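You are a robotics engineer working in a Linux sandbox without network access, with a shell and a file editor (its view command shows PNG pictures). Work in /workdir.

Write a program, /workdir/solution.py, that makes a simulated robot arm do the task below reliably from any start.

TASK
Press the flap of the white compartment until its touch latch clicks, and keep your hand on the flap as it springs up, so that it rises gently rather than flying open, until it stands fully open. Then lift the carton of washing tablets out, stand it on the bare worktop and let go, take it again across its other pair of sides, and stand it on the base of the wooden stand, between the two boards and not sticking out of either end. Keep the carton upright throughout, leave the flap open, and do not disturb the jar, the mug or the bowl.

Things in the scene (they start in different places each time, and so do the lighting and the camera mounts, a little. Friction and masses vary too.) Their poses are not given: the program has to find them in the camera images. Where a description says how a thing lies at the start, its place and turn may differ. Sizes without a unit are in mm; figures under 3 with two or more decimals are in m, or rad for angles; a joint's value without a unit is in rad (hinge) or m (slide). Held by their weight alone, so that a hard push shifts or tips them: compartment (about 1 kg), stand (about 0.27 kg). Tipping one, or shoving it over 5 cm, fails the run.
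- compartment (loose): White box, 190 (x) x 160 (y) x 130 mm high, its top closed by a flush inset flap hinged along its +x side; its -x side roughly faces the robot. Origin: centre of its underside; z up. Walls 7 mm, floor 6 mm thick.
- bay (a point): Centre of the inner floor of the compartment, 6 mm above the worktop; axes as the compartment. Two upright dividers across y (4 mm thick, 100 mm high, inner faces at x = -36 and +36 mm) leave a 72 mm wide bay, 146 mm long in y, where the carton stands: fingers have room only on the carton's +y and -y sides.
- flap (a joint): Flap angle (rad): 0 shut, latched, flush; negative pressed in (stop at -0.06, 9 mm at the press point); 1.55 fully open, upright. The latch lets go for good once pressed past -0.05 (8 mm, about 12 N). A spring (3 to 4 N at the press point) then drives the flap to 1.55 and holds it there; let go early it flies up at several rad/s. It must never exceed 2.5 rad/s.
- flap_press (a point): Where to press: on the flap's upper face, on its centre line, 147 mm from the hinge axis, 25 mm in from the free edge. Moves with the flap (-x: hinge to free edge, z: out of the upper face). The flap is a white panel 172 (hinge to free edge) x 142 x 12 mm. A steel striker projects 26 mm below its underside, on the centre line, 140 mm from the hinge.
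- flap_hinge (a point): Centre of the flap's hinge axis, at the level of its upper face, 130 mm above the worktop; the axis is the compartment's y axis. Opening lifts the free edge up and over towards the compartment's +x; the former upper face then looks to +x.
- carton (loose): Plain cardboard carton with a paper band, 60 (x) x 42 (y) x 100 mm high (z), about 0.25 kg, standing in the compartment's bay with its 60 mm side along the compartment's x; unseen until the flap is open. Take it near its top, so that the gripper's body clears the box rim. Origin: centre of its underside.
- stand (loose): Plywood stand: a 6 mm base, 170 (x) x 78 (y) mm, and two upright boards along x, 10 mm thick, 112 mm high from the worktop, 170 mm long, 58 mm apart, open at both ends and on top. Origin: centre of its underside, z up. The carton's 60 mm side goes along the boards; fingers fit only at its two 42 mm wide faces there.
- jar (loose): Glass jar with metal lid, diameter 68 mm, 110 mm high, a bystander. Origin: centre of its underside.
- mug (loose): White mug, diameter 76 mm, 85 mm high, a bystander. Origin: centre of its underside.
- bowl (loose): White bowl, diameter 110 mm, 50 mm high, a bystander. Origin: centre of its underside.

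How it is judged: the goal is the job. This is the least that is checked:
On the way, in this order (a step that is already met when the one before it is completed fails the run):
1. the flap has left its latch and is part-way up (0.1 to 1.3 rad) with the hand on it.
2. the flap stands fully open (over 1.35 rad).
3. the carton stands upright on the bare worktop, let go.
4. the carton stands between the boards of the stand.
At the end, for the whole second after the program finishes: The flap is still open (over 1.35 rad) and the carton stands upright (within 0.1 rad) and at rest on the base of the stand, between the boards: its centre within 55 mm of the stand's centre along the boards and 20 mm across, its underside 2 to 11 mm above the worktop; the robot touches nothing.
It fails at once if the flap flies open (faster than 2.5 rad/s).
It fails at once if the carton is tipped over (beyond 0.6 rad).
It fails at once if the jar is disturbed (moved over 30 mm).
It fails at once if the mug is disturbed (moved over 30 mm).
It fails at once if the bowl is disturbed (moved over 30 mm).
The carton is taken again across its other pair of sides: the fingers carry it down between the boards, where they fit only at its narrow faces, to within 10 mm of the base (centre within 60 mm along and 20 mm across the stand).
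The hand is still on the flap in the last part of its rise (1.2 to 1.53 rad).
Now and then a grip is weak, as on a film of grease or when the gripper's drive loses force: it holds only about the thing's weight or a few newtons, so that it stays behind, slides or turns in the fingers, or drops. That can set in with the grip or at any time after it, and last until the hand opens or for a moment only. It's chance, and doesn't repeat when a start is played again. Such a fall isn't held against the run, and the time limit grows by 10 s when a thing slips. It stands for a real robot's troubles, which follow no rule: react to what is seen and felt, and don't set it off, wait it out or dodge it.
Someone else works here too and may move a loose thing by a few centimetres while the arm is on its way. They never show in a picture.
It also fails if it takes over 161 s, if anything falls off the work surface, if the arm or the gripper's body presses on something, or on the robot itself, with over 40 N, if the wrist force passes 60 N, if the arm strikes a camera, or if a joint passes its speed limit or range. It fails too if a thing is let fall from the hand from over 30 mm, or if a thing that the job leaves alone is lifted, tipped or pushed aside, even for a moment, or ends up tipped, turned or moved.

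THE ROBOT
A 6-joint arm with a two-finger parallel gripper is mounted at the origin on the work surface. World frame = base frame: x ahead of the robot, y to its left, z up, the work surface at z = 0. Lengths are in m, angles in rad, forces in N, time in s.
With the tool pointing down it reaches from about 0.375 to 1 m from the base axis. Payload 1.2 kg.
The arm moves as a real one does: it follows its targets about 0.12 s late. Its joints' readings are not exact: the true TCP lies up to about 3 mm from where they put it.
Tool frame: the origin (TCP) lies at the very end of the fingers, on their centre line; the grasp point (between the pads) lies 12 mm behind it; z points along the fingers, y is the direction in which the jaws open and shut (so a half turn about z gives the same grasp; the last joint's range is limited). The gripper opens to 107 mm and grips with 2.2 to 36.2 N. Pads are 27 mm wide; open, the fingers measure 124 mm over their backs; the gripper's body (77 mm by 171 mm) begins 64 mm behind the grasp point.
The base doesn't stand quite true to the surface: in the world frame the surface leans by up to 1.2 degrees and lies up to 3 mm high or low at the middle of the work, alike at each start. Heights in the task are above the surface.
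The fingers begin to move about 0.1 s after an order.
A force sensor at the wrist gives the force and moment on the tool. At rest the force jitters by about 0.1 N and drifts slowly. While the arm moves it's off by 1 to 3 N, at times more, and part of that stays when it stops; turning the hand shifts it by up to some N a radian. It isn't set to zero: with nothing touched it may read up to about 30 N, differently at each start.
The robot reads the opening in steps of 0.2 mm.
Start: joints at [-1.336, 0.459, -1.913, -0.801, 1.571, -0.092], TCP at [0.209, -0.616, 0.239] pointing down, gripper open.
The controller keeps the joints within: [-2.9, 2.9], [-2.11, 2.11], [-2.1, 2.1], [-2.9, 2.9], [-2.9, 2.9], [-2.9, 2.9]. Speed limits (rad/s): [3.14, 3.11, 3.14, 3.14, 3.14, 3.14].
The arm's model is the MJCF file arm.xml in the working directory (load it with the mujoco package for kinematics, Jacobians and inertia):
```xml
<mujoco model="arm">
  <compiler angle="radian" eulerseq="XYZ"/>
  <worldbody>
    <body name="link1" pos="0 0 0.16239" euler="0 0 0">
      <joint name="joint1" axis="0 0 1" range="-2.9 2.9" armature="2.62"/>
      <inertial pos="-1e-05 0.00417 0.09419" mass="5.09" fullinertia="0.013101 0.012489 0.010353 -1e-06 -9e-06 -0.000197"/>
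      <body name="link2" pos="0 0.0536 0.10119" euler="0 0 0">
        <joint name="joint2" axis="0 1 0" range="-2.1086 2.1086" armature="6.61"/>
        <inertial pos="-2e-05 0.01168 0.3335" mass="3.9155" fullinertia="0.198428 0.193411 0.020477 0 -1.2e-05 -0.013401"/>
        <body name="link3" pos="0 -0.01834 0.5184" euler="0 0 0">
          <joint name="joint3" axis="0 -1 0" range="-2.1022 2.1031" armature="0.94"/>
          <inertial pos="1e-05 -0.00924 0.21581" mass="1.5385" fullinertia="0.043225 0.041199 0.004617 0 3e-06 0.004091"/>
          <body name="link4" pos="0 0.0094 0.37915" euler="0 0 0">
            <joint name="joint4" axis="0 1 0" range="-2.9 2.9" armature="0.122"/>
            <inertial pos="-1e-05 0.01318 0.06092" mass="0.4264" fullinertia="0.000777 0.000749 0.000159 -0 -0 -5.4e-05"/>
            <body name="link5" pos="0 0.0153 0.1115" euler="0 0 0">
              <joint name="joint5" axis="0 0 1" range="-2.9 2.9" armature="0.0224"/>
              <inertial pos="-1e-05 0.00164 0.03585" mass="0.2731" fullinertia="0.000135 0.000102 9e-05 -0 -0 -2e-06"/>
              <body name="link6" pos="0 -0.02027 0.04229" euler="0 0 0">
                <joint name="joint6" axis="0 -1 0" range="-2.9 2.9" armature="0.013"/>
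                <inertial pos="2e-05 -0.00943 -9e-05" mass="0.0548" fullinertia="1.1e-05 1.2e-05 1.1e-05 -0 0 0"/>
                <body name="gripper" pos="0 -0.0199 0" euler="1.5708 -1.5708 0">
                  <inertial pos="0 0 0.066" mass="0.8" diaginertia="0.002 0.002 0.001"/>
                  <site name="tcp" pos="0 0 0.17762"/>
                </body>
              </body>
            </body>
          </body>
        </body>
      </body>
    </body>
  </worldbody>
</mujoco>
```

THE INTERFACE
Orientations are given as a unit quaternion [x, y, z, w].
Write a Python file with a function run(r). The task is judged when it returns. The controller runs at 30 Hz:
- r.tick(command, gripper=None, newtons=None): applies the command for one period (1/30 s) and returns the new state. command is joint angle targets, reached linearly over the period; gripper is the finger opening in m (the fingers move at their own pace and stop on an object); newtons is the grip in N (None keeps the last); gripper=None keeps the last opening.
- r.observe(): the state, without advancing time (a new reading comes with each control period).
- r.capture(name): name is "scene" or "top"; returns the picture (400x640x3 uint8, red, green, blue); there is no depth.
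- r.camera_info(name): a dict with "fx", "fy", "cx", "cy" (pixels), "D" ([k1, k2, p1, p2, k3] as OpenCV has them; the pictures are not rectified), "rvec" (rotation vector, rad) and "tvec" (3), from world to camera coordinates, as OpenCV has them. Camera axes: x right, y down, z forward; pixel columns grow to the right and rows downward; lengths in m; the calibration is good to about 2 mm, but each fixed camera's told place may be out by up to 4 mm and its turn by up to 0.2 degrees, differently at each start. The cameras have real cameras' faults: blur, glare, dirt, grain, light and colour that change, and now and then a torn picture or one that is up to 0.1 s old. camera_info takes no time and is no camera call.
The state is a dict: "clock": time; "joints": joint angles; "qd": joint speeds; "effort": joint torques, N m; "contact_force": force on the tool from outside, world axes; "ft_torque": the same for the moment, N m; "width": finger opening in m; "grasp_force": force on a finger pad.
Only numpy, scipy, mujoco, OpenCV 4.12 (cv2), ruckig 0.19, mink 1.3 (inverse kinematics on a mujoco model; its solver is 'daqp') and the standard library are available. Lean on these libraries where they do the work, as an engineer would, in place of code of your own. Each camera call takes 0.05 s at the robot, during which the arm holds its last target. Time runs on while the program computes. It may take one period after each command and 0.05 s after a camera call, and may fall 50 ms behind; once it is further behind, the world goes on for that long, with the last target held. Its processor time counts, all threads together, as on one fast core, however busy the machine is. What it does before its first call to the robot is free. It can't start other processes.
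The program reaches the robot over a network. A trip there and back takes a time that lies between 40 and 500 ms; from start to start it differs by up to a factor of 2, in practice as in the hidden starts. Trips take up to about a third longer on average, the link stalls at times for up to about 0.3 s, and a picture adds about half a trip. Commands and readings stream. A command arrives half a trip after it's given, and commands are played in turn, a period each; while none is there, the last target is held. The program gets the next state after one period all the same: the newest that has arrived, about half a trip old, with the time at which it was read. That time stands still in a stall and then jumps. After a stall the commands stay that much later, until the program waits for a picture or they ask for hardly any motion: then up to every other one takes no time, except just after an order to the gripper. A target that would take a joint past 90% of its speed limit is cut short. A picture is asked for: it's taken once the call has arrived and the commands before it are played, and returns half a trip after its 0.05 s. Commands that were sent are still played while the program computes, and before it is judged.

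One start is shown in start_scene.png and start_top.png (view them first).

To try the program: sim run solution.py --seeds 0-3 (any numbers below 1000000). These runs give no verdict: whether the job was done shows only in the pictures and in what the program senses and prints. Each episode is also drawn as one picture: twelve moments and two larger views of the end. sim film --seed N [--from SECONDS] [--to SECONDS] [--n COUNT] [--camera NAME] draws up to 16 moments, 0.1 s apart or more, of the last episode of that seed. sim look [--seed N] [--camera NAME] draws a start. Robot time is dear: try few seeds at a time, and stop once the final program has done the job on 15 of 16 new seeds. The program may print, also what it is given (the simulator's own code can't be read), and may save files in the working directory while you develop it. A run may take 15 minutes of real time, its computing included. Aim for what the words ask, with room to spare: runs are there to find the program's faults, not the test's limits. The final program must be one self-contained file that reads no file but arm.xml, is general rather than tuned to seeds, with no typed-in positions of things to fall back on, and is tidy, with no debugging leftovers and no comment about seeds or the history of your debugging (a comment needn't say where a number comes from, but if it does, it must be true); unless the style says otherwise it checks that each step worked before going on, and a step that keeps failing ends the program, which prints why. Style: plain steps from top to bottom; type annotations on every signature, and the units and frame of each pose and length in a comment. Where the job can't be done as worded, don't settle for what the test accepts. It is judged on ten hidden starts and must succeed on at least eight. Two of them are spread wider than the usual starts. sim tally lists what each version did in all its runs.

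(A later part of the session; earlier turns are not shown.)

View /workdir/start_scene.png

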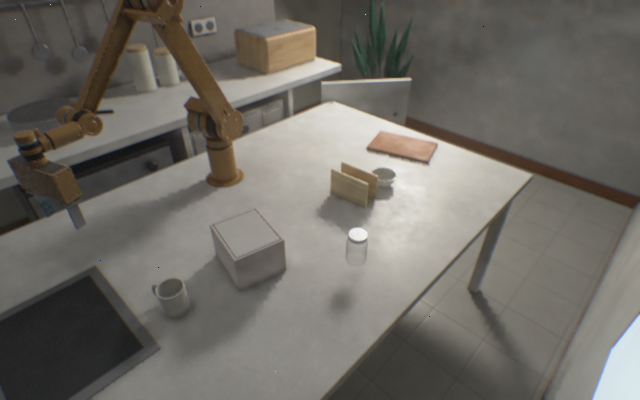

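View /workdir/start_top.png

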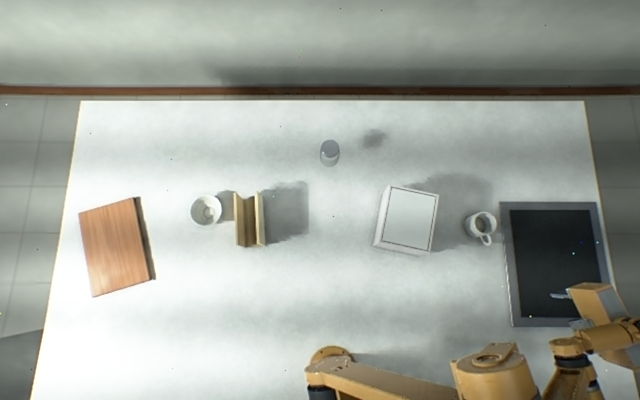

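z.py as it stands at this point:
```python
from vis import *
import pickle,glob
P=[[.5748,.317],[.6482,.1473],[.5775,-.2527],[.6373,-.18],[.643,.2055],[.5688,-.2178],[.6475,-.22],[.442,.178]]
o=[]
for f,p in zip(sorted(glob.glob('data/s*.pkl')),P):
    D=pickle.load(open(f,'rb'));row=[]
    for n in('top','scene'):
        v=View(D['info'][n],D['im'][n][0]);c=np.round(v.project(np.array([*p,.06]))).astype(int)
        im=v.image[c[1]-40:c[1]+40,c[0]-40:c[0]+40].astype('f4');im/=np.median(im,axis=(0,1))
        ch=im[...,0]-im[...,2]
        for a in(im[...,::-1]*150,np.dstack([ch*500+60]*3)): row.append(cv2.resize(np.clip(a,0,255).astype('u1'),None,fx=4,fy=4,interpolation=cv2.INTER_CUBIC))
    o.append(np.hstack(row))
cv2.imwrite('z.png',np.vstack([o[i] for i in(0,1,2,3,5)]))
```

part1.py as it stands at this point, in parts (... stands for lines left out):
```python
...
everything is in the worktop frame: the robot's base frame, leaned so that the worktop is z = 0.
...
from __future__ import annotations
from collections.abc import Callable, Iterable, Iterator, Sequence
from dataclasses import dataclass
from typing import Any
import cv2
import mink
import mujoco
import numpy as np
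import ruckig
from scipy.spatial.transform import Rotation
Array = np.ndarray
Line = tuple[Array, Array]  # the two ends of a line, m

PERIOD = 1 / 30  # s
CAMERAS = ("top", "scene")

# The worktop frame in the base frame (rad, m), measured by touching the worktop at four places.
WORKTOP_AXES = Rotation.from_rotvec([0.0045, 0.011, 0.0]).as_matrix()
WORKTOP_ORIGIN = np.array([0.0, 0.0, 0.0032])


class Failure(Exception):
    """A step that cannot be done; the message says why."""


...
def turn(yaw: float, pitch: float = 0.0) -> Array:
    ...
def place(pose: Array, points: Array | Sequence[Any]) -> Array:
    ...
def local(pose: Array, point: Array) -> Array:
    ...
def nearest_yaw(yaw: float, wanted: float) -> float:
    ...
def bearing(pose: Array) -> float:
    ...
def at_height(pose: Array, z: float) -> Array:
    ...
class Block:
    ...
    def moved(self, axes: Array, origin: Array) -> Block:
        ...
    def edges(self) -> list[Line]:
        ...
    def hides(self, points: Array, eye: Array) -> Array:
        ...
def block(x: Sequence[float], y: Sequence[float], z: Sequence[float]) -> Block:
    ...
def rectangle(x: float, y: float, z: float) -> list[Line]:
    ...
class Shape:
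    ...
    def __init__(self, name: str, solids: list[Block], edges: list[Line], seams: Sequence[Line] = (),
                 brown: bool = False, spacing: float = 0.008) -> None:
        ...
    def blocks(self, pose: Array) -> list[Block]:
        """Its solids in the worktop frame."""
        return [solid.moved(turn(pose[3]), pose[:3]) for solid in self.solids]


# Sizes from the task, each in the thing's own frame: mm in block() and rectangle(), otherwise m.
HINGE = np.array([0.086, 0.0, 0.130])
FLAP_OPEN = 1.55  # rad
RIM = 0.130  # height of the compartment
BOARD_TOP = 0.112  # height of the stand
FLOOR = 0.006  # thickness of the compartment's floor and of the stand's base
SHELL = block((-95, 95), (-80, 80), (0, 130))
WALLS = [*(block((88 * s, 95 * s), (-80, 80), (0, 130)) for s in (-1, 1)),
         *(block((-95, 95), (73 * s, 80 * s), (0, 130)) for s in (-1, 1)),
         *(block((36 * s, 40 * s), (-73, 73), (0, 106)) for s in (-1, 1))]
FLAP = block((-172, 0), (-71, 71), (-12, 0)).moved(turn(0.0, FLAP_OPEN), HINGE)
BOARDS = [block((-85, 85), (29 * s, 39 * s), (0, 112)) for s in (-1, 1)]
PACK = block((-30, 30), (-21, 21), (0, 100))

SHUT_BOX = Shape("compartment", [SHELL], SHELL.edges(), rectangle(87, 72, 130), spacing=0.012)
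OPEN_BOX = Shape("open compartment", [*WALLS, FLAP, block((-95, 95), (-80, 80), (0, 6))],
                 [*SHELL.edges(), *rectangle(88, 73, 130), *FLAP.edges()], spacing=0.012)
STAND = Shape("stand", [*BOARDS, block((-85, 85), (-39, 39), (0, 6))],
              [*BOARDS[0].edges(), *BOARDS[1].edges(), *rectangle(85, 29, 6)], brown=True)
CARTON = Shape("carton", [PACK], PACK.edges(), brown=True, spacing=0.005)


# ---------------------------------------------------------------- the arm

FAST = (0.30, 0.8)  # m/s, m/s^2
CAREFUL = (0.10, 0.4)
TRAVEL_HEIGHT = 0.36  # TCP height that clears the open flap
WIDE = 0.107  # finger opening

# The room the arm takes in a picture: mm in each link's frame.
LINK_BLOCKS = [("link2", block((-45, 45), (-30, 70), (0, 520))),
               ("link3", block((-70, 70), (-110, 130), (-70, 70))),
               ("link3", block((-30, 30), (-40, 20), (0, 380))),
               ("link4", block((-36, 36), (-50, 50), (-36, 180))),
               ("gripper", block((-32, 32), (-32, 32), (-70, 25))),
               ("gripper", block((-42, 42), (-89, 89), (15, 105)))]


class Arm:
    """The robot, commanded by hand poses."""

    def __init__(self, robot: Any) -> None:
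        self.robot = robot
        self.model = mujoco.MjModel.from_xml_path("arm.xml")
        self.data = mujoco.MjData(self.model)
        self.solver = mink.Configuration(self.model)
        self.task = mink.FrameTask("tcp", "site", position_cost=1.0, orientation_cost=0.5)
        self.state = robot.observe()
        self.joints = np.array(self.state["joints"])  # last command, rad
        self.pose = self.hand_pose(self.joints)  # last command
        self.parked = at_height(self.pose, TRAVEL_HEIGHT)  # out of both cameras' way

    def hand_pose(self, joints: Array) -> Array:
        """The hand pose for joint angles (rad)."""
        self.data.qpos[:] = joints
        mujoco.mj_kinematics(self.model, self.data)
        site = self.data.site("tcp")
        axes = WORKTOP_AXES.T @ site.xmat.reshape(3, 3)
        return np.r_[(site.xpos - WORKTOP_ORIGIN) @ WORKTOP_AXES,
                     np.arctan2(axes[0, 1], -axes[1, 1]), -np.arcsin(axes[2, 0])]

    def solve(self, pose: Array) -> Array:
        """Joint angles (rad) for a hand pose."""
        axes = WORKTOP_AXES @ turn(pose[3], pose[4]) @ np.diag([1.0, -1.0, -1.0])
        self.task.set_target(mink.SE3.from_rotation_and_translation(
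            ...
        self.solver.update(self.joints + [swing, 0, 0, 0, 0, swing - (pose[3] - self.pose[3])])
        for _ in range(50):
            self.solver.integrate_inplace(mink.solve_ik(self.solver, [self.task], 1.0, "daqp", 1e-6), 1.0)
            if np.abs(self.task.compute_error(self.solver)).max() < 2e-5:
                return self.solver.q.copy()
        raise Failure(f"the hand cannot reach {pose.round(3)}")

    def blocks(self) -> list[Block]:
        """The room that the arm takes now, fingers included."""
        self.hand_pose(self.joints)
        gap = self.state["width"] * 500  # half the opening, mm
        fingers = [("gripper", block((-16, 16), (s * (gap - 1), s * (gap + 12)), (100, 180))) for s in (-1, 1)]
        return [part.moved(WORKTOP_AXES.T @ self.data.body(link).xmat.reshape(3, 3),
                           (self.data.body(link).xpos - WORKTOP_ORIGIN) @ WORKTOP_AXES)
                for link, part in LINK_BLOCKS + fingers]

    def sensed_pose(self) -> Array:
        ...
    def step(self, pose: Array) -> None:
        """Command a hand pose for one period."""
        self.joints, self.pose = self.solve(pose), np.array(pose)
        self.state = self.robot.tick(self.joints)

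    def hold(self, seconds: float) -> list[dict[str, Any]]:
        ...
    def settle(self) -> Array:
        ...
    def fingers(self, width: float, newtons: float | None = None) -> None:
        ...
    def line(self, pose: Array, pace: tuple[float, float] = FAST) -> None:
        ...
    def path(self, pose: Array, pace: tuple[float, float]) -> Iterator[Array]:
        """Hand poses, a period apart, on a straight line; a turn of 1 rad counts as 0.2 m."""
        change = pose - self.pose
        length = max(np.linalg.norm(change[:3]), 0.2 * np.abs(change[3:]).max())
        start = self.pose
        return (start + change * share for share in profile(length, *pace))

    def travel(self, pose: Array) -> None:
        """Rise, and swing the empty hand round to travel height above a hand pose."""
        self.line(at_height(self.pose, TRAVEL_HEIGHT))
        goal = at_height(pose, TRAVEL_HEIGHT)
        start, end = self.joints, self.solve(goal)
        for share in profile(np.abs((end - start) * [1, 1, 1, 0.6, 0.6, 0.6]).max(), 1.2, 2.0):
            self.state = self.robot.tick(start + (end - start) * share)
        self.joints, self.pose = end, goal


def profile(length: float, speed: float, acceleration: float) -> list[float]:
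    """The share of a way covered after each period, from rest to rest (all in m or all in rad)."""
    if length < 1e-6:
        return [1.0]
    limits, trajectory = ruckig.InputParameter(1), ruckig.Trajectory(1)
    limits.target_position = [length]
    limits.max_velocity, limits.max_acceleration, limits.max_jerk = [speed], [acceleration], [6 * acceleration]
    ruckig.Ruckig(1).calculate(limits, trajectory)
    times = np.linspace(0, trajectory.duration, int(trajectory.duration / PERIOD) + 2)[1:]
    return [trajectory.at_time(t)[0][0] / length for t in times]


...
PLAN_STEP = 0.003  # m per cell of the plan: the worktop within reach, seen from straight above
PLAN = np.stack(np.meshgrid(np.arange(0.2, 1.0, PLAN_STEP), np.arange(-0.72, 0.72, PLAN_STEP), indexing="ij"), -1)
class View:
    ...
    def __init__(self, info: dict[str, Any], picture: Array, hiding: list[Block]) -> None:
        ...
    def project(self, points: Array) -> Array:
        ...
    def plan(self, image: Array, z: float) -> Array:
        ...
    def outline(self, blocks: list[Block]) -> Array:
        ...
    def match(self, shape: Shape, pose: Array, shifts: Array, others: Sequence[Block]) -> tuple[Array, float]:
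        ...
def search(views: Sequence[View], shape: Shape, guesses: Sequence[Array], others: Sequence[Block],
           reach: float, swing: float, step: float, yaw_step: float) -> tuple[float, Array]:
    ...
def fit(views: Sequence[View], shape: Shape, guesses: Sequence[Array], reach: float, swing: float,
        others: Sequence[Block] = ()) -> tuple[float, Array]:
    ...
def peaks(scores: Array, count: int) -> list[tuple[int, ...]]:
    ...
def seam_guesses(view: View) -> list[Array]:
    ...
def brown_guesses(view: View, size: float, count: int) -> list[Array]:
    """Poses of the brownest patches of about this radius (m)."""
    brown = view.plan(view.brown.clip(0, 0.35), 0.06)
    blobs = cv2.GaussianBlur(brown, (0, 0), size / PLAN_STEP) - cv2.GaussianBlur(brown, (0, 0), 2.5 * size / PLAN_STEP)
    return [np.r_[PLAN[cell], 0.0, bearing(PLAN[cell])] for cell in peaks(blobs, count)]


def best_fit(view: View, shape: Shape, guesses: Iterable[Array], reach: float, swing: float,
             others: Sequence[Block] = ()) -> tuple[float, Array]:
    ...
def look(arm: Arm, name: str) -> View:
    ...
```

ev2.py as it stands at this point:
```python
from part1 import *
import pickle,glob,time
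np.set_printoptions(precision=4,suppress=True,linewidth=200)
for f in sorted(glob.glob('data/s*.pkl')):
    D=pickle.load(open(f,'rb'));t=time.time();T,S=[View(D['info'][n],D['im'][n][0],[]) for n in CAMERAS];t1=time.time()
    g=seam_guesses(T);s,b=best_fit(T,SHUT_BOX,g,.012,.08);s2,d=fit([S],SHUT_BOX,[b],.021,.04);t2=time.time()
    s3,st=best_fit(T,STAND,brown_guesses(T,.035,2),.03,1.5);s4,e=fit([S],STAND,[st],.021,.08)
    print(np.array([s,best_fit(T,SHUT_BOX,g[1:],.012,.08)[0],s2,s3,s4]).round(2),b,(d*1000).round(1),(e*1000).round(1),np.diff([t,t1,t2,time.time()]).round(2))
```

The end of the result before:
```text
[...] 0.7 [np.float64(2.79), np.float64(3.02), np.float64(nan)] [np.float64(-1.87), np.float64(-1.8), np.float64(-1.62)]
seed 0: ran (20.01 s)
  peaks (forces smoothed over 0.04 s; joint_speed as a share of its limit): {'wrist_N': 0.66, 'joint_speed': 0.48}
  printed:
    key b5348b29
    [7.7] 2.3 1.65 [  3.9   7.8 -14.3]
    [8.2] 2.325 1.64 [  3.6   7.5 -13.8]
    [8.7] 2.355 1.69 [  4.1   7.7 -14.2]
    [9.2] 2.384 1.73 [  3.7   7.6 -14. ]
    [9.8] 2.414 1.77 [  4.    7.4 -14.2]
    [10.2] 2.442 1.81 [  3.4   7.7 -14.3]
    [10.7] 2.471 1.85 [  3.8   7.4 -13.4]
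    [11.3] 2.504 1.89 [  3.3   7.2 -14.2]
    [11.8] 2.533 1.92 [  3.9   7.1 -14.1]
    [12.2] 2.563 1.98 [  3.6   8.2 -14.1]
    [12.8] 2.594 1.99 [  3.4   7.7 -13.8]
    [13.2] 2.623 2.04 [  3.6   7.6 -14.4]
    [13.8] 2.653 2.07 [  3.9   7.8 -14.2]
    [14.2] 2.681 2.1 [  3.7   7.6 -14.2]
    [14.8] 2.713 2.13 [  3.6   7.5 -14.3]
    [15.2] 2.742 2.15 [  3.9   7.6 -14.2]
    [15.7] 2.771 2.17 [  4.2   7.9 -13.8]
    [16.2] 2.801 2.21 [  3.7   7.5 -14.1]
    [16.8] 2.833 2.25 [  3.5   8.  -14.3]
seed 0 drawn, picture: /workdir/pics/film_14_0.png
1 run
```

```bash
cd /workdir; cat > z.py <<'E'
import pickle,cv2,numpy as np
D=pickle.load(open('runs/b5348b29.pkl','rb'))
print(D['log'][-1])
o=[cv2.resize(p[1][100:330,0:260,::-1] if p[0]=='scene' else p[1][130:360,380:640,::-1],None,fx=3,fy=3,interpolation=2) for p in D['pics']]
cv2.imwrite('z.png',np.vstack([np.hstack(o[:2]),np.hstack(o[2:])]))
E
python z.py
```

View /workdir/z.png

```text
(array([-0.7  ,  0.55 , -1.4  ,  2.892, -1.571,  1.57 ]), (), {'clock': 17.1167, 'joints': array([-0.69999651,  0.54994952, -1.39993735,  2.85499258, -1.57101109,
        1.57001844]), 'qd': array([-5.14469143e-06,  1.31261944e-04, -3.31147707e-04,  5.98494039e-02,
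        1.76714937e-04, -4.79447415e-04]), 'effort': array([ 1.02151238e+00, -2.17963004e+01,  6.31052181e+00,  2.24374141e+00,
       -5.14334273e-02, -1.66575283e-02]), 'contact_force': array([  3.79270266,   7.89209561, -13.56603428]), 'ft_torque': array([ 0.10630758, -0.28426392, -0.09743206]), 'grasp_force': 0.0, 'width': 0.10666400000000001})
```

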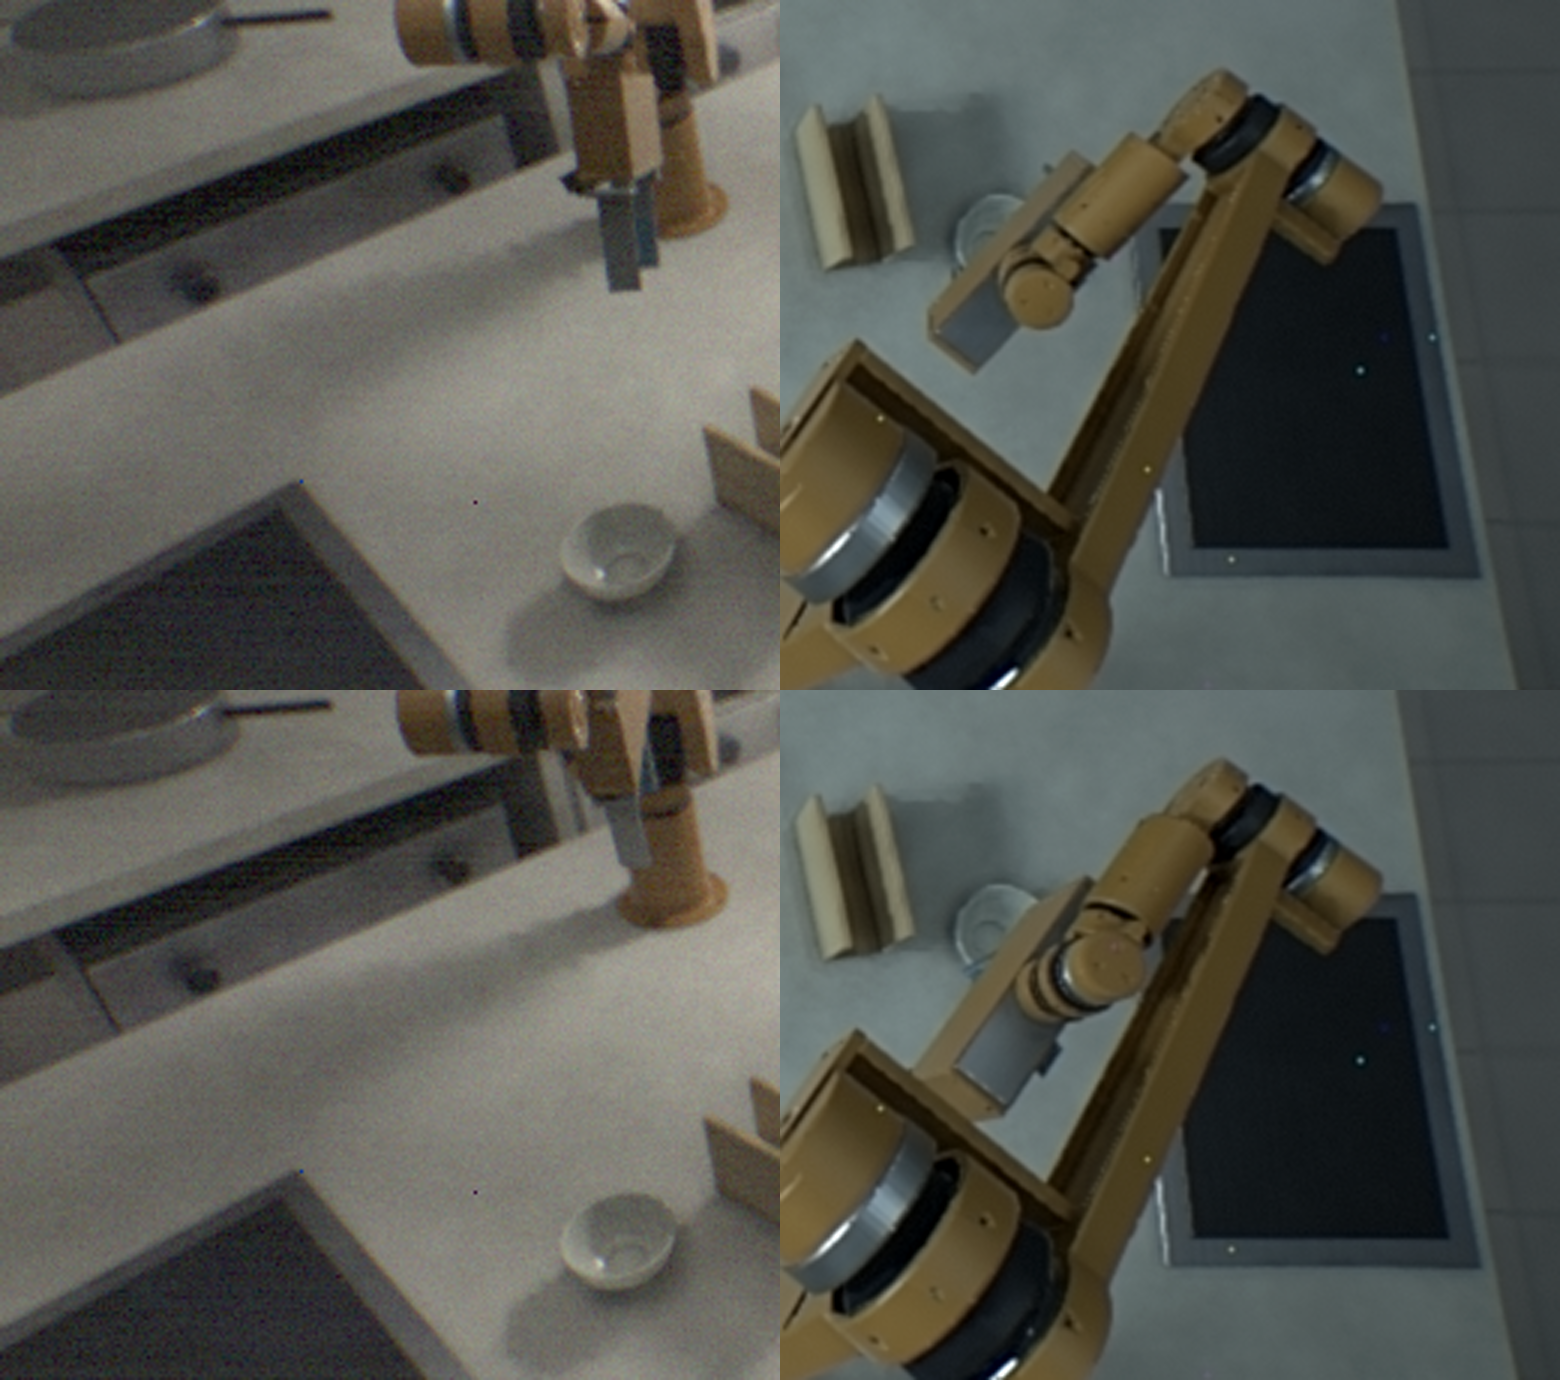

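```bash
cd /workdir; python - <<'E'
s=open('part1.py').read()
s=s.replace("[0.0045, 0.011, 0.0]","[0.0042, 0.0123, 0.0]").replace("[0.0, 0.0, 0.0032]","[0.0, 0.0, 0.0042]")
s=s.replace('''("link3", block((-70, 70), (-110, 130), (-70, 70))),
               ("link3", block((-30, 30), (-40, 20), (0, 380))),
               ("link4", block((-36, 36), (-50, 50), (-36, 180))),''','''("link3", block((-70, 70), (-80, 130), (-70, 70))),
               ("link3", block((-30, 30), (-50, 10), (0, 380))),
               ("link4", block((-32, 32), (-100, 40), (-32, 32))),
               ("link4", block((-30, 30), (-15, 45), (0, 180))),''')
a=s.index("class Arm:");b=s.index("    def hand_pose")
s=s[:a]+'''class Arm:
    """The robot, commanded by hand poses.

    Its wrist has two postures. Stretched, as at the start, an upright hand comes no nearer to the
    base than about 0.62 m. Folded back under the forearm, it reaches no further than about 0.65 m.
    """

    def __init__(self, robot: Any) -> None:
        self.robot = robot
        self.model = mujoco.MjModel.from_xml_path("arm.xml")
        self.model.jnt_range *= 0.99
        self.data = mujoco.MjData(self.model)
        self.solver = mink.Configuration(self.model)
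        self.task = mink.FrameTask("tcp", "site", position_cost=1.0, orientation_cost=0.5)
        self.state = robot.observe()
        self.joints = np.array(self.state["joints"])  # last command, rad
        self.pose = self.hand_pose(self.joints)  # last command
        self.folded = False
        self.parking = bearing(self.pose)  # the start's side, where the arm is out of both cameras' way

'''+s[b:]
a=s.index("    def solve");b=s.index("    def blocks(self) -> list[Block]:\n        \"\"\"The room")
s=s[:a]+'''    def solve(self, pose: Array, folded: bool, near: Array | None = None) -> Array | None:
        """Joint angles (rad) for a hand pose in a wrist posture, or None if it is out of reach."""
        side = -1.0 if folded else 1.0
        axes = WORKTOP_AXES @ turn(pose[3], pose[4]) @ np.diag([side, -side, -1.0])
        self.task.set_target(mink.SE3.from_rotation_and_translation(
            mink.SO3.from_matrix(axes), WORKTOP_AXES @ pose[:3] + WORKTOP_ORIGIN))
        typical = [bearing(pose), 0.75, -1.6, 2.3 if folded else -0.8, side * np.pi / 2, bearing(pose) - pose[3]]
        self.solver.update(np.array(typical) if near is None else near)
        for _ in range(15):
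            self.solver.integrate_inplace(mink.solve_ik(self.solver, [self.task], 1.0, "daqp", 1e-5), 1.0)
            if np.abs(self.task.compute_error(self.solver)).max() < 2e-5:
                return self.solver.q.copy()
        return None

    def reaches(self, poses: Iterable[Array], folded: bool) -> bool:
        """Whether all these hand poses can be reached, also 12 mm nearer to or further from the base."""
        spare = 0.012 if folded else -0.012
        return all(self.solve(pose + sign * np.r_[turn(bearing(pose))[:, 0], 0, 0], folded) is not None
                   for pose in poses for sign in (spare, -spare))

'''+s[b:]
s=s.replace('''        self.joints, self.pose = self.solve(pose), np.array(pose)
''','''        joints = self.solve(pose, self.folded, self.joints)
        if joints is None:
            raise Failure(f"the hand cannot reach {pose.round(3)}")
        self.joints, self.pose = joints, np.array(pose)
''')
a=s.index("    def travel");b=s.index("def profile")
s=s[:a]+'''    def overhead(self, pose: Array, folded: bool) -> Array:
        """A hand pose at travel height above another, leaned if it is out of reach as it is."""
        raised = at_height(pose, TRAVEL_HEIGHT)
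        return raised if self.reaches([raised], folded) else np.r_[raised[:3], bearing(pose), -0.6 if folded else 0.6]

    def travel(self, pose: Array, folded: bool) -> None:
        """Rise, swing the empty hand round at travel height, and come down to a hand pose."""
        if self.pose[2] != TRAVEL_HEIGHT:
            self.line(self.overhead(self.pose, self.folded))
        goal = self.overhead(pose, folded)
        start, end = self.joints, self.solve(goal, folded)
        if end is None:
            raise Failure(f"the hand cannot reach {goal.round(3)}")
        for share in profile(np.abs((end - start) * [1, 1, 1, 0.6, 0.6, 0.6]).max(), 1.2, 2.0):
            self.state = self.robot.tick(start + (end - start) * share)
        self.joints, self.pose, self.folded = end, goal, folded
        self.line(pose)

    def park(self, folded: bool) -> None:
        """Go out of the cameras' way, and only there change to the wrist posture asked for."""
        for posture in (self.folded, folded):
            reach, lean = (0.5, -0.4) if posture else (0.6, 0.0)
            self.travel(np.r_[turn(self.parking) @ [reach, 0, TRAVEL_HEIGHT], self.parking, lean], posture)


'''+s[b:]
s=s.replace("view.brown.clip(0, 0.35), 0.06)","view.brown.clip(0, 0.2) * (1 - view.outline(view.hiding)), 0.06)")
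open('part1.py','w').write(s)
E
sed -i 's/brown_guesses(T,.035,2)/brown_guesses(T,.035,4)/; s/^    print(np/    print([x[:2].round(2) for x in brown_guesses(T,.035,4)]);print(np/' ev2.py; OMP_NUM_THREADS=1 python ev2.py
cat > t1.py <<'E'
def run(r):
    arm=Arm(r); arm.fingers(0.0,30)
    top=look(arm,'top'); look(arm,'scene')
    s,box=best_fit(top,SHUT_BOX,seam_guesses(top),.012,.08); box[3]=nearest_yaw(box[3],bearing(box)); print(s,box)
    def on(th,d,a):
        p=HINGE+turn(0,th)@[-d,0,.0135*abs(np.sin(th-a))]
        return np.r_[place(box,p),box[3],a]
    a=next(a for a in np.arange(.3,1.01,.05) if arm.reaches([on(-.1,.16,a)],False));print('lean',a)
    h=on(0,.16,a)+[0,0,.008,0,0]; arm.travel(h,False); look(arm,'scene'); look(arm,'top'); f0=arm.settle()
    while arm.state['contact_force'][2]-f0[2]<15 and arm.pose[2]>h[2]-.022: arm.step(arm.pose-[0,0,.0025/30,0,0])
    arm.hold(1)
    arm.line(on(0,.16,a),(.03,.2))
    for u in profile(1.55,.5,1.): arm.step(on(1.55*u,.16-.02*u,a))
    arm.line(arm.pose+np.r_[turn(box[3])@[.025,0,0],0,0],(.03,.2))
    arm.fingers(.09)
    arm.park(True); look(arm,'top'); look(arm,'scene')
E
cat part1.py t1.py wrap.py > dev.py; sim run dev.py --seeds 0-2
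```

```text
[array([0.56, 0.33]), array([0.33, 0.67]), array([0.5 , 0.72]), array([0.89, 0.36])]
[0.69 0.38 0.45 0.54 0.53] [ 0.559  -0.267   0.     -0.3108] [-0.5  1.   0.   8.8] [ 0.  -3.5  0.  19.6] [0.08 1.02 1.8 ]
[array([0.64, 0.15]), array([0.49, 0.72]), array([0.33, 0.67]), array([ 0.52, -0.42])]
[0.64 0.19 0.48 0.48 0.59] [ 0.5515 -0.1605  0.      0.4004] [ 5.5 -8.   0.   0. ] [ 5. -9.  0.  0.] [0.05 1.2  1.55]
[array([ 0.57, -0.25]), array([0.5 , 0.72]), array([0.34, 0.67]), array([0.69, 0.27])]
[0.59 0.26 0.36 0.59 0.58] [ 0.5395  0.131   0.     -0.1483] [-11.5   6.5   0.   17.5] [-10.    4.5   0.  -19.6] [0.04 0.98 1.58]
[array([ 0.62, -0.17]), array([0.5 , 0.72]), array([0.34, 0.66]), array([0.53, 0.41])]
[0.7  0.38 0.33 0.59 0.55] [0.476  0.3115 0.     0.1867] [-3.5  4.   0.  -8.8] [ -5.    3.    0.  -29.4] [0.06 1.18 1.62]
[array([0.64, 0.21]), array([0.49, 0.72]), array([0.33, 0.67]), array([0.85, 0.7 ])]
[0.69 0.3  0.5  0.5  0.56] [ 0.487  -0.3075  0.     -0.3445] [ 2. -3.  0.  0.] [-4.  -3.   0.  -9.8] [0.05 1.16 1.56]
[array([ 0.56, -0.21]), array([0.49, 0.72]), array([0.33, 0.65]), array([0.49, 0.21])]
[0.64 0.39 0.35 0.52 0.6 ] [0.513  0.2    0.     0.2541] [ -0.5   2.    0.  -17.5] [ 4.  -0.5  0.  -9.8] [0.04 1.16 1.53]
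[array([ 0.64, -0.22]), array([0.49, 0.72]), array([0.33, 0.66]), array([0.59, 0.35])]
[0.67 0.29 0.37 0.56 0.56] [ 0.5095  0.235   0.     -0.002 ] [-3.   3.5  0.   0. ] [3. 4. 0. 0.] [0.05 1.15 1.84]
[array([0.44, 0.18]), array([0.49, 0.72]), array([ 0.5 , -0.54]), array([0.92, 0.26])]
[0.67 0.36 0.48 0.57 0.56] [ 0.5275 -0.21    0.     -0.3108] [ -2.    4.    0.  -17.5] [-0.5  4.5  0.   0. ] [0.05 1.37 1.74]
seed 0: ran (30.68 s, 0.37 s of it while the program computed)
  peaks (forces smoothed over 0.04 s; joint_speed as a share of its limit): {'wrist_N': 22.98, 'joint_speed': 0.63}
  printed:
    key b5348b29
    [0.0] 0.5889641642570496 [ 0.5395      0.131       0.         -0.14834019]
    [0.0] lean 0.5999999999999999
seed 1: ran (31.12 s, 0.31 s of it while the program computed)
  peaks (forces smoothed over 0.04 s; joint_speed as a share of its limit): {'wrist_N': 24.67, 'joint_speed': 0.63}
  printed:
    key 8c6a0c06
    [0.0] 0.6434136033058167 [ 0.5515     -0.1605      0.          0.40043174]
    [0.0] lean 0.5999999999999999
seed 2: ran (32.42 s, 0.25 s of it while the program computed)
  peaks (forces smoothed over 0.04 s; joint_speed as a share of its limit): {'wrist_N': 25.37, 'joint_speed': 0.63}
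  printed:
    key cd3959d9
    [0.0] 0.7055362462997437 [0.476      0.3115     0.         0.18674753]
    [0.0] lean 0.5499999999999999
seed 0 drawn, picture: /workdir/pics/film_17_0.png
seed 1 drawn, picture: /workdir/pics/film_17_1.png
seed 2 drawn, picture: /workdir/pics/film_17_2.png
3 run
```

```bash
cd /workdir; cat > z.py <<'E'
import pickle,cv2,numpy as np
from part1 import *
np.set_printoptions(precision=1,suppress=True,linewidth=200)
o=[]
for k,b in(('b5348b29',[.5395,.131,0,-.148]),('8c6a0c06',[.5515,-.1605,0,.4]),('cd3959d9',[.476,.3115,0,.187])):
    D=pickle.load(open(f'runs/{k}.pkl','rb'));b=np.array(b)
    class R:
        def observe(s):return D['log'][0][2]
    A=Arm(R());row=[]
    for n,im,q,st in D['pics'][2:]:
        v=View(D['info'][n],im,[]);c=v.project(b[:3]+[0,0,.15]);row.append(cv2.resize(cv2.getRectSubPix(im,(130,130),tuple(map(float,c)))[...,::-1],None,fx=3,fy=3,interpolation=2))
    o.append(np.hstack(row))
    if k[0]=='c':continue
    t0=D['pics'][3][3]['clock'];L=[l for l in D['log'] if l[2]['clock']>t0];f0=L[5][2]['contact_force']
    for i,(q,a,s) in enumerate(L[:470]):
        if i>90 and i%6==0:print('%.2f'%s['clock'],local(b,A.hand_pose(q))[::2]*1000,local(b,A.hand_pose(s['joints']))[::2]*1000,(s['contact_force']-f0)@turn(b[3]))
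cv2.imwrite('z.png',np.vstack(o))
E
python z.py
```

View /workdir/z.png

```text
10.46 [-74. 138.] [-74.  139.5] [ 0.3 -0.2  0.1]
10.64 [-74.  137.5] [-74. 139.] [ 0.3 -0.4  0.1]
10.82 [-74. 137.] [-74.  138.6] [ 0.1 -0.2  0.2]
10.97 [-74.  136.5] [-74.  138.2] [ 0.1 -0.2  0.9]
11.26 [-74. 136.] [-74.  137.7] [-0.9 -0.8  3.7]
11.44 [-74.  135.5] [-73.9 137.1] [-0.8 -0.6  3.3]
11.65 [-74. 135.] [-74.  136.5] [-0.6 -0.2  3.8]
11.84 [-74.  134.5] [-73.9 136.1] [-0.6 -0.5  4.3]
12.05 [-74. 134.] [-73.9 135.6] [-0.8 -0.5  5.6]
12.25 [-74.  133.5] [-73.9 135.3] [-1.1 -0.5  7.1]
12.43 [-74. 133.] [-73.9 135. ] [-1.7 -0.6  8.2]
12.62 [-74.  132.5] [-73.9 134.5] [-1.4 -0.6  8.2]
12.86 [-74. 132.] [-73.9 134. ] [-1.5 -0.6  8.7]
13.03 [-74.  131.5] [-73.9 133.5] [-1.3 -0.8  8.5]
13.25 [-74. 131.] [-73.9 133. ] [-1.4 -0.8  8.7]
13.43 [-74.  130.5] [-73.8 132.6] [-1.7 -0.8  8.7]
13.65 [-74. 130.] [-73.8 132. ] [-1.7 -0.9  8.6]
13.84 [-74.  129.5] [-73.8 131.5] [-1.6 -1.   8.6]
14.06 [-74. 129.] [-73.8 131. ] [-1.7 -0.5  9. ]
14.22 [-74.  128.5] [-73.8 130.6] [-1.7 -0.8  9.1]
14.44 [-74. 128.] [-73.8 130.1] [-1.5 -0.9  8.8]
14.66 [-74.  127.5] [-73.7 129.6] [-1.6 -1.1  8.8]
14.85 [-74. 127.] [-73.7 129. ] [-1.3 -1.   8.3]
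15.04 [-74.  126.5] [-73.7 128.4] [-0.9 -0.9  6.5]
15.23 [-74. 126.] [-73.7 128.1] [-1.3 -1.3  9.3]
15.45 [-74.  125.5] [-73.6 127.8] [-2.  -1.4 12.1]
15.64 [-74. 125.] [-73.6 127.6] [-2.4 -1.9 13.9]
15.75 [-74.  124.8] [-73.6 127.4] [-2.5 -2.  15.1]
15.97 [-74.  124.8] [-73.6 127.1] [-3.5 -2.  18. ]
16.22 [-74.  124.8] [-73.5 126.8] [-4.3 -2.5 21. ]
16.40 [-74.  124.8] [-73.5 126.7] [-4.9 -2.8 22.3]
16.62 [-74.  124.8] [-73.5 126.7] [-4.8 -2.7 22.3]
16.86 [-74. 125.] [-73.5 126.7] [-4.8 -2.7 22.4]
17.06 [-74.  128.8] [-73.5 126.7] [-4.8 -2.6 22.4]
17.22 [-74.  134.6] [-73.5 126.7] [-4.8 -2.7 22.3]
17.45 [-74.  137.6] [-73.6 126.9] [-3.  -2.4 18.9]
17.65 [-74. 138.] [-73.9 129.8] [ 1.1 -0.2  2.7]
17.80 [-73.3 142.3] [-74. 134.] [ 0.9 -0.   3.8]
18.06 [-71.3 152.3] [-74.  137.5] [ 1.  -0.2  3.6]
18.18 [-67.4 166. ] [-74.  137.7] [ 0.9 -0.3  3.2]
18.38 [-62.2 179.4] [-73.9 141.1] [-0.1 -0.1  3.7]
18.59 [-55.9 192.2] [-72.8 150.7] [-3.7 -0.4  3.7]
18.83 [-48.6 204.1] [-68.  164.7] [-2.8  1.   3.5]
19.04 [-40.3 215.3] [-62.4 178.5] [-2.2 -0.4  3.7]
19.23 [-29.5 227.4] [-56.6 190.2] [-2.1  0.3  4.4]
19.45 [-17.4 238.4] [-48.5 203.7] [-1.5  0.4  3.9]
19.66 [ -4.4 247.9] [-39.9 215.4] [-1.2  0.6  3.3]
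19.79 [  9.5 255.9] [-33.  223.4] [-0.8 -0.1  2.8]
20.05 [ 24.  262.3] [-17.6 238.6] [-0.1 -0.5  2.5]
20.24 [ 38.9 267. ] [ -5.3 247.3] [-0.1 -0.4  2.8]
20.42 [ 54.1 270.1] [  6.8 254.3] [1.  0.2 2.8]
20.63 [ 69.3 271.5] [ 22.3 261.5] [ 1.1 -0.6  2.3]
20.86 [ 83.1 271.3] [ 39.1 266.9] [ 1.4 -0.4  2.8]
21.05 [ 91.5 270.5] [ 53.6 269.8] [ 0.9 -0.3  2.5]
21.19 [ 94.  270.2] [ 64.3 271. ] [ 2. -0.  3.]
21.44 [ 94.5 270.2] [ 82.  271.1] [1.5 0.2 2.4]
21.62 [ 99.2 270.2] [ 90.  270.4] [2.2 0.2 2.2]
21.86 [105.1 270.2] [ 93.3 269.6] [ 0.4 -0.1  0.2]
22.02 [111.  270.2] [ 94.9 270.4] [-0.2  0.1  0.1]
22.15 [116.8 270.2] [ 97.9 270.5] [ 0.1  0.1 -0.4]
22.43 [119.1 270.2] [106.1 270.1] [0.3 0.3 0. ]
22.65 [119.1 272. ] [109.4 270.1] [-0.3 -0.3 -0.1]
22.86 [119.1 295.1] [115.  270.4] [ 0.5  0.5 -0.2]
10.34 [-74. 138.] [-74.  139.7] [ 0.3 -0.2 -0.1]
10.53 [-74.  137.5] [-74.  139.3] [ 0.1 -0.   0.1]
10.73 [-74. 137.] [-74.  138.8] [ 0.3 -0.1 -0.1]
10.96 [-74.  136.5] [-74.  138.2] [0.5 0.  0.1]
11.15 [-74. 136.] [-74.  137.8] [0.1 0.3 1.4]
11.32 [-74.  135.5] [-74.  137.6] [-0.2  0.8  3.4]
11.54 [-74. 135.] [-73.9 136.9] [-0.4  0.7  3.5]
11.68 [-74.  134.5] [-74.  136.5] [-0.4  0.4  3.2]
11.93 [-74. 134.] [-74.  135.8] [-0.3  0.5  3.9]
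12.12 [-74.  133.5] [-73.9 135.4] [-0.3  0.7  5. ]
12.32 [-74. 133.] [-73.9 135.1] [-0.6  1.3  6.7]
12.55 [-74.  132.5] [-73.9 134.7] [-1.   1.7  7.9]
12.76 [-74. 132.] [-73.9 134.3] [-1.3  2.1  8.2]
12.94 [-74.  131.5] [-73.9 133.8] [-0.9  2.   8. ]
13.15 [-74. 131.] [-73.9 133.3] [-1.1  2.   8.1]
13.34 [-74.  130.5] [-73.9 132.8] [-0.8  2.   8. ]
13.52 [-74. 130.] [-73.9 132.4] [-0.8  2.2  8.2]
13.72 [-74.  129.5] [-73.9 131.9] [-1.   2.1  7.9]
13.96 [-74. 129.] [-73.8 131.3] [-0.8  2.4  7.8]
14.16 [-74.  128.5] [-73.8 130.9] [-0.7  2.3  8.3]
14.36 [-74. 128.] [-73.8 130.3] [-0.9  2.4  8.3]
14.43 [-74.  127.5] [-73.8 130.2] [-0.8  2.4  7.9]
14.72 [-74. 127.] [-73.8 129.4] [-0.6  2.4  8.2]
14.96 [-74.  126.5] [-73.8 128.9] [-0.7  2.4  8. ]
15.12 [-74. 126.] [-73.7 128.4] [-0.7  2.1  7.3]
15.32 [-74.  125.5] [-73.7 127.8] [-0.1  2.   6.9]
15.53 [-74. 125.] [-73.7 127.5] [-0.7  2.6  9.1]
15.70 [-74.  124.5] [-73.7 127.3] [-1.3  3.  10.9]
15.93 [-74. 124.] [-73.6 127. ] [-1.7  4.3 13.3]
16.12 [-74.  123.7] [-73.6 126.7] [-2.3  4.8 15.7]
16.33 [-74.  123.7] [-73.6 126.5] [-2.6  5.6 18.2]
16.54 [-74.  123.7] [-73.5 126.3] [-3.3  6.5 20.6]
16.74 [-74.  123.7] [-73.5 126. ] [-3.5  7.3 22.9]
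16.93 [-74.  123.7] [-73.5 126. ] [-3.7  7.4 23.2]
17.14 [-74.  123.8] [-73.5 126. ] [-3.8  7.3 23.2]
17.36 [-74.  126.8] [-73.5 126. ] [-3.7  7.3 23.4]
17.50 [-74.  132.6] [-73.5 126. ] [-3.7  7.4 23.2]
17.72 [-74.  137.2] [-73.5 126. ] [-3.7  7.4 23.2]
17.96 [-74.  137.7] [-73.6 126.6] [-1.3  4.3 15.1]
18.16 [-73.6 140.2] [-73.8 130.2] [ 0.3 -1.5  3.3]
18.36 [-72.1 148.4] [-74.  135.9] [-0.3 -0.9  3.4]
18.56 [-68.9 161.4] [-74.  137.5] [-0.4 -0.8  3. ]
18.74 [-64.1 175. ] [-73.9 139. ] [-0.5 -1.   3. ]
18.94 [-58.1 188. ] [-73.7 143.6] [-1.7 -0.7  2.9]
19.16 [-51.1 200.2] [-71.  155.6] [-3.4 -0.2  2.8]
19.36 [-43.1 211.6] [-66.1 169.7] [-1.8 -0.2  2.9]
19.55 [-33.3 223.4] [-60.7 182.3] [-1.7 -0.3  3.1]
19.63 [-21.6 234.9] [-58.1 187.6] [-1.9 -0.1  3.5]
19.93 [ -8.8 244.9] [-47.3 205.6] [-1.2 -0.3  3.2]
20.16 [  4.8 253.4] [-37.4 218.3] [-0.5  0.3  3.4]
20.37 [ 19.1 260.3] [-25.8 230.7] [-0.1 -0.3  3. ]
20.54 [ 33.9 265.6] [-15.1 240.8] [0.7 0.1 3.5]
20.75 [ 49.  269.2] [ -1.3 250. ] [ 0.2 -0.1  2.3]
20.92 [ 64.2 271.2] [ 10.2 256.2] [-0.2 -0.4  2.2]
21.08 [ 79.  271.5] [ 22.3 261.5] [ 0.4 -0.4  2.2]
21.30 [ 89.3 270.8] [ 38.4 266.7] [ 1.5 -0.1  2.5]
21.52 [ 93.7 270.2] [ 54.8 270. ] [1.3 0.2 1.8]
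21.67 [ 94.1 270.2] [ 66.2 271.2] [ 1.6 -0.   2.6]
21.87 [ 97.2 270.2] [ 80.5 271.2] [ 1.4 -0.5  2.4]
22.16 [103.1 270.2] [ 92.3 270.3] [2.5 0.  2.1]
22.35 [109.  270.2] [ 94.  270.3] [ 2.1 -0.3  1.9]
22.55 [114.9 270.2] [ 96.3 270.2] [ 0.  -0.  -0.1]
22.72 [118.9 270.2] [ 99.1 269.5] [-0.2 -0.2 -0.2]
```

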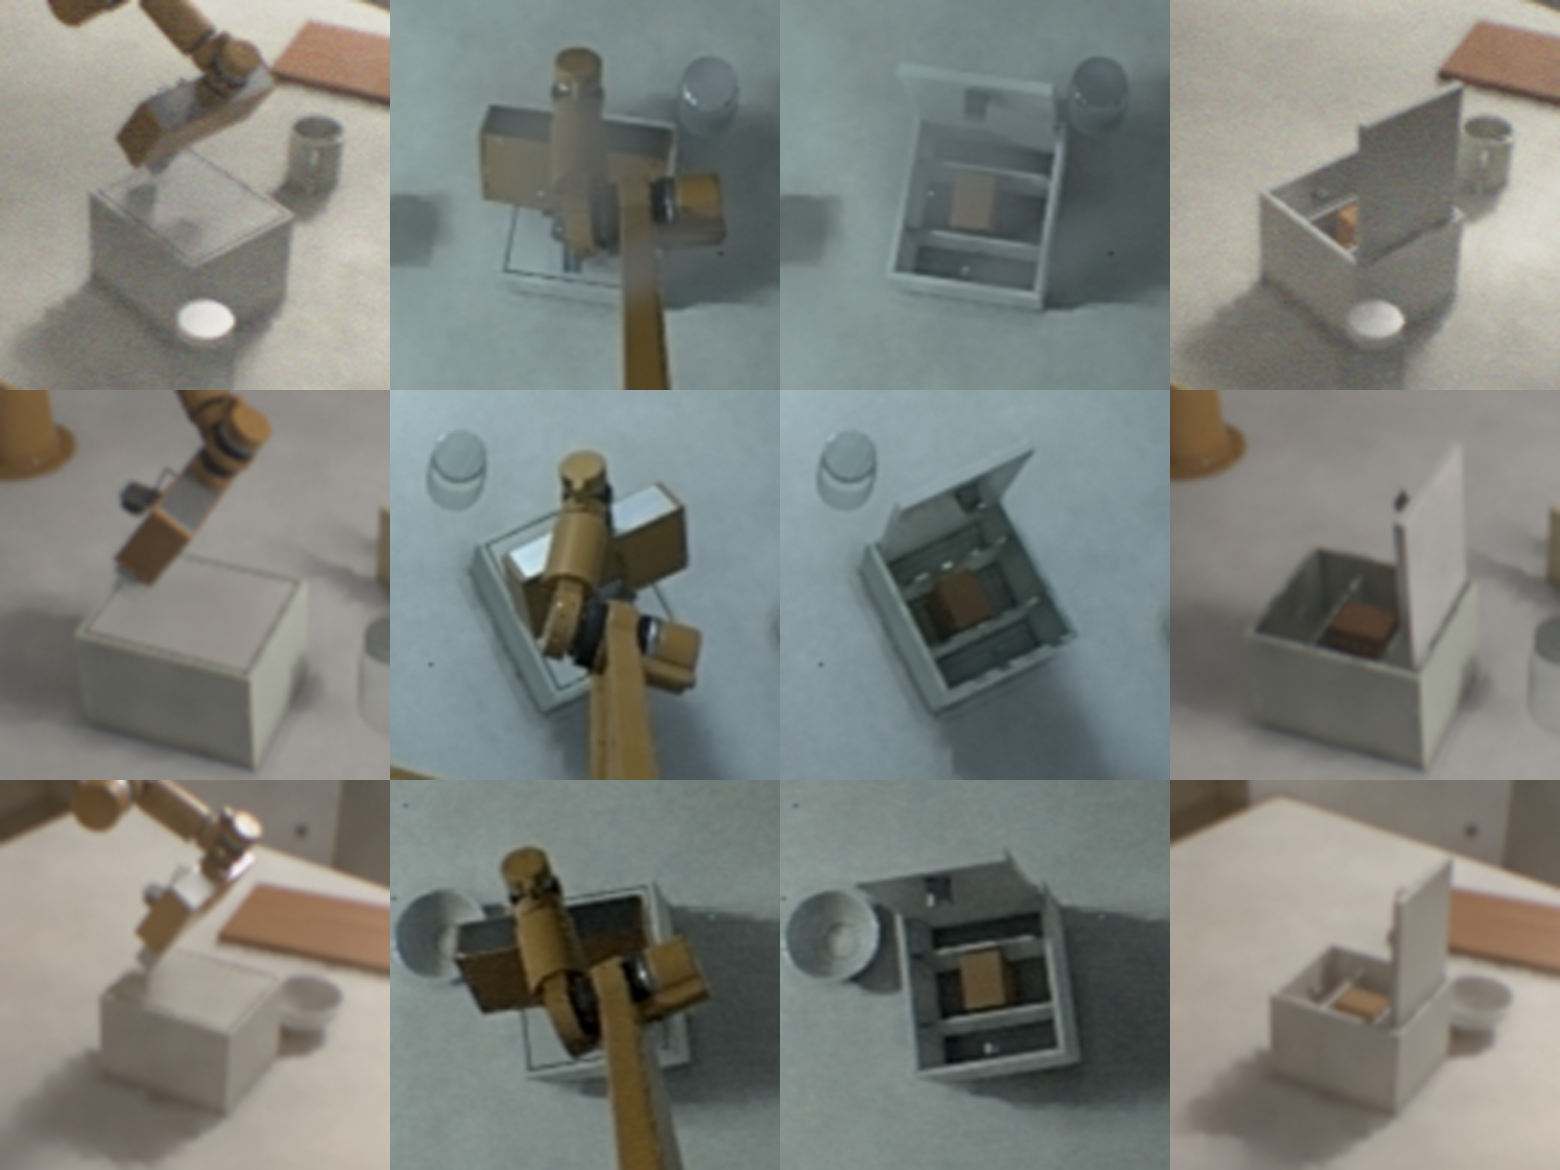

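```bash
cd /workdir; cat > z.py <<'E'
import pickle,cv2,numpy as np
from part1 import *
o=[]
for k,i in(('8c6a0c06',2),('8c6a0c06',5),('8c6a0c06',4),('cd3959d9',2),('cd3959d9',5),('cd3959d9',4)):
    D=pickle.load(open(f'runs/{k}.pkl','rb'))
    class R:
        def observe(s):return D['log'][0][2]
    A=Arm(R());n,im,q,st=D['pics'][i];A.hand_pose(q)
    Rm=WORKTOP_AXES.T@A.data.site('tcp').xmat.reshape(3,3);t=(A.data.site('tcp').xpos-WORKTOP_ORIGIN)@WORKTOP_AXES
    v=View(D['info'][n],im,[]);c=v.project(t+Rm@[0,0,-.12]).round();Z=5
    p=cv2.resize(cv2.getRectSubPix(im,(111,111),tuple(map(float,c)))[...,::-1],None,fx=Z,fy=Z,interpolation=2);p=cv2.convertScaleAbs(p,alpha=1.7)
    for b,col in((block((-38.5,38.5),(-85.5,85.5),(-160,-76)),(0,255,0)),(block((-85,-55),(-20,20),(-145,-110)),(0,0,255))):
        for e in b.moved(Rm,t).edges():
            u=((v.project(np.array(e))-c+55.5)*Z).astype(int);cv2.line(p,u[0],u[1],col,1)
    o.append(p)
cv2.imwrite('z.png',np.vstack([np.hstack(o[:3]),np.hstack(o[3:])]))
E
python z.py
```

View /workdir/z.png

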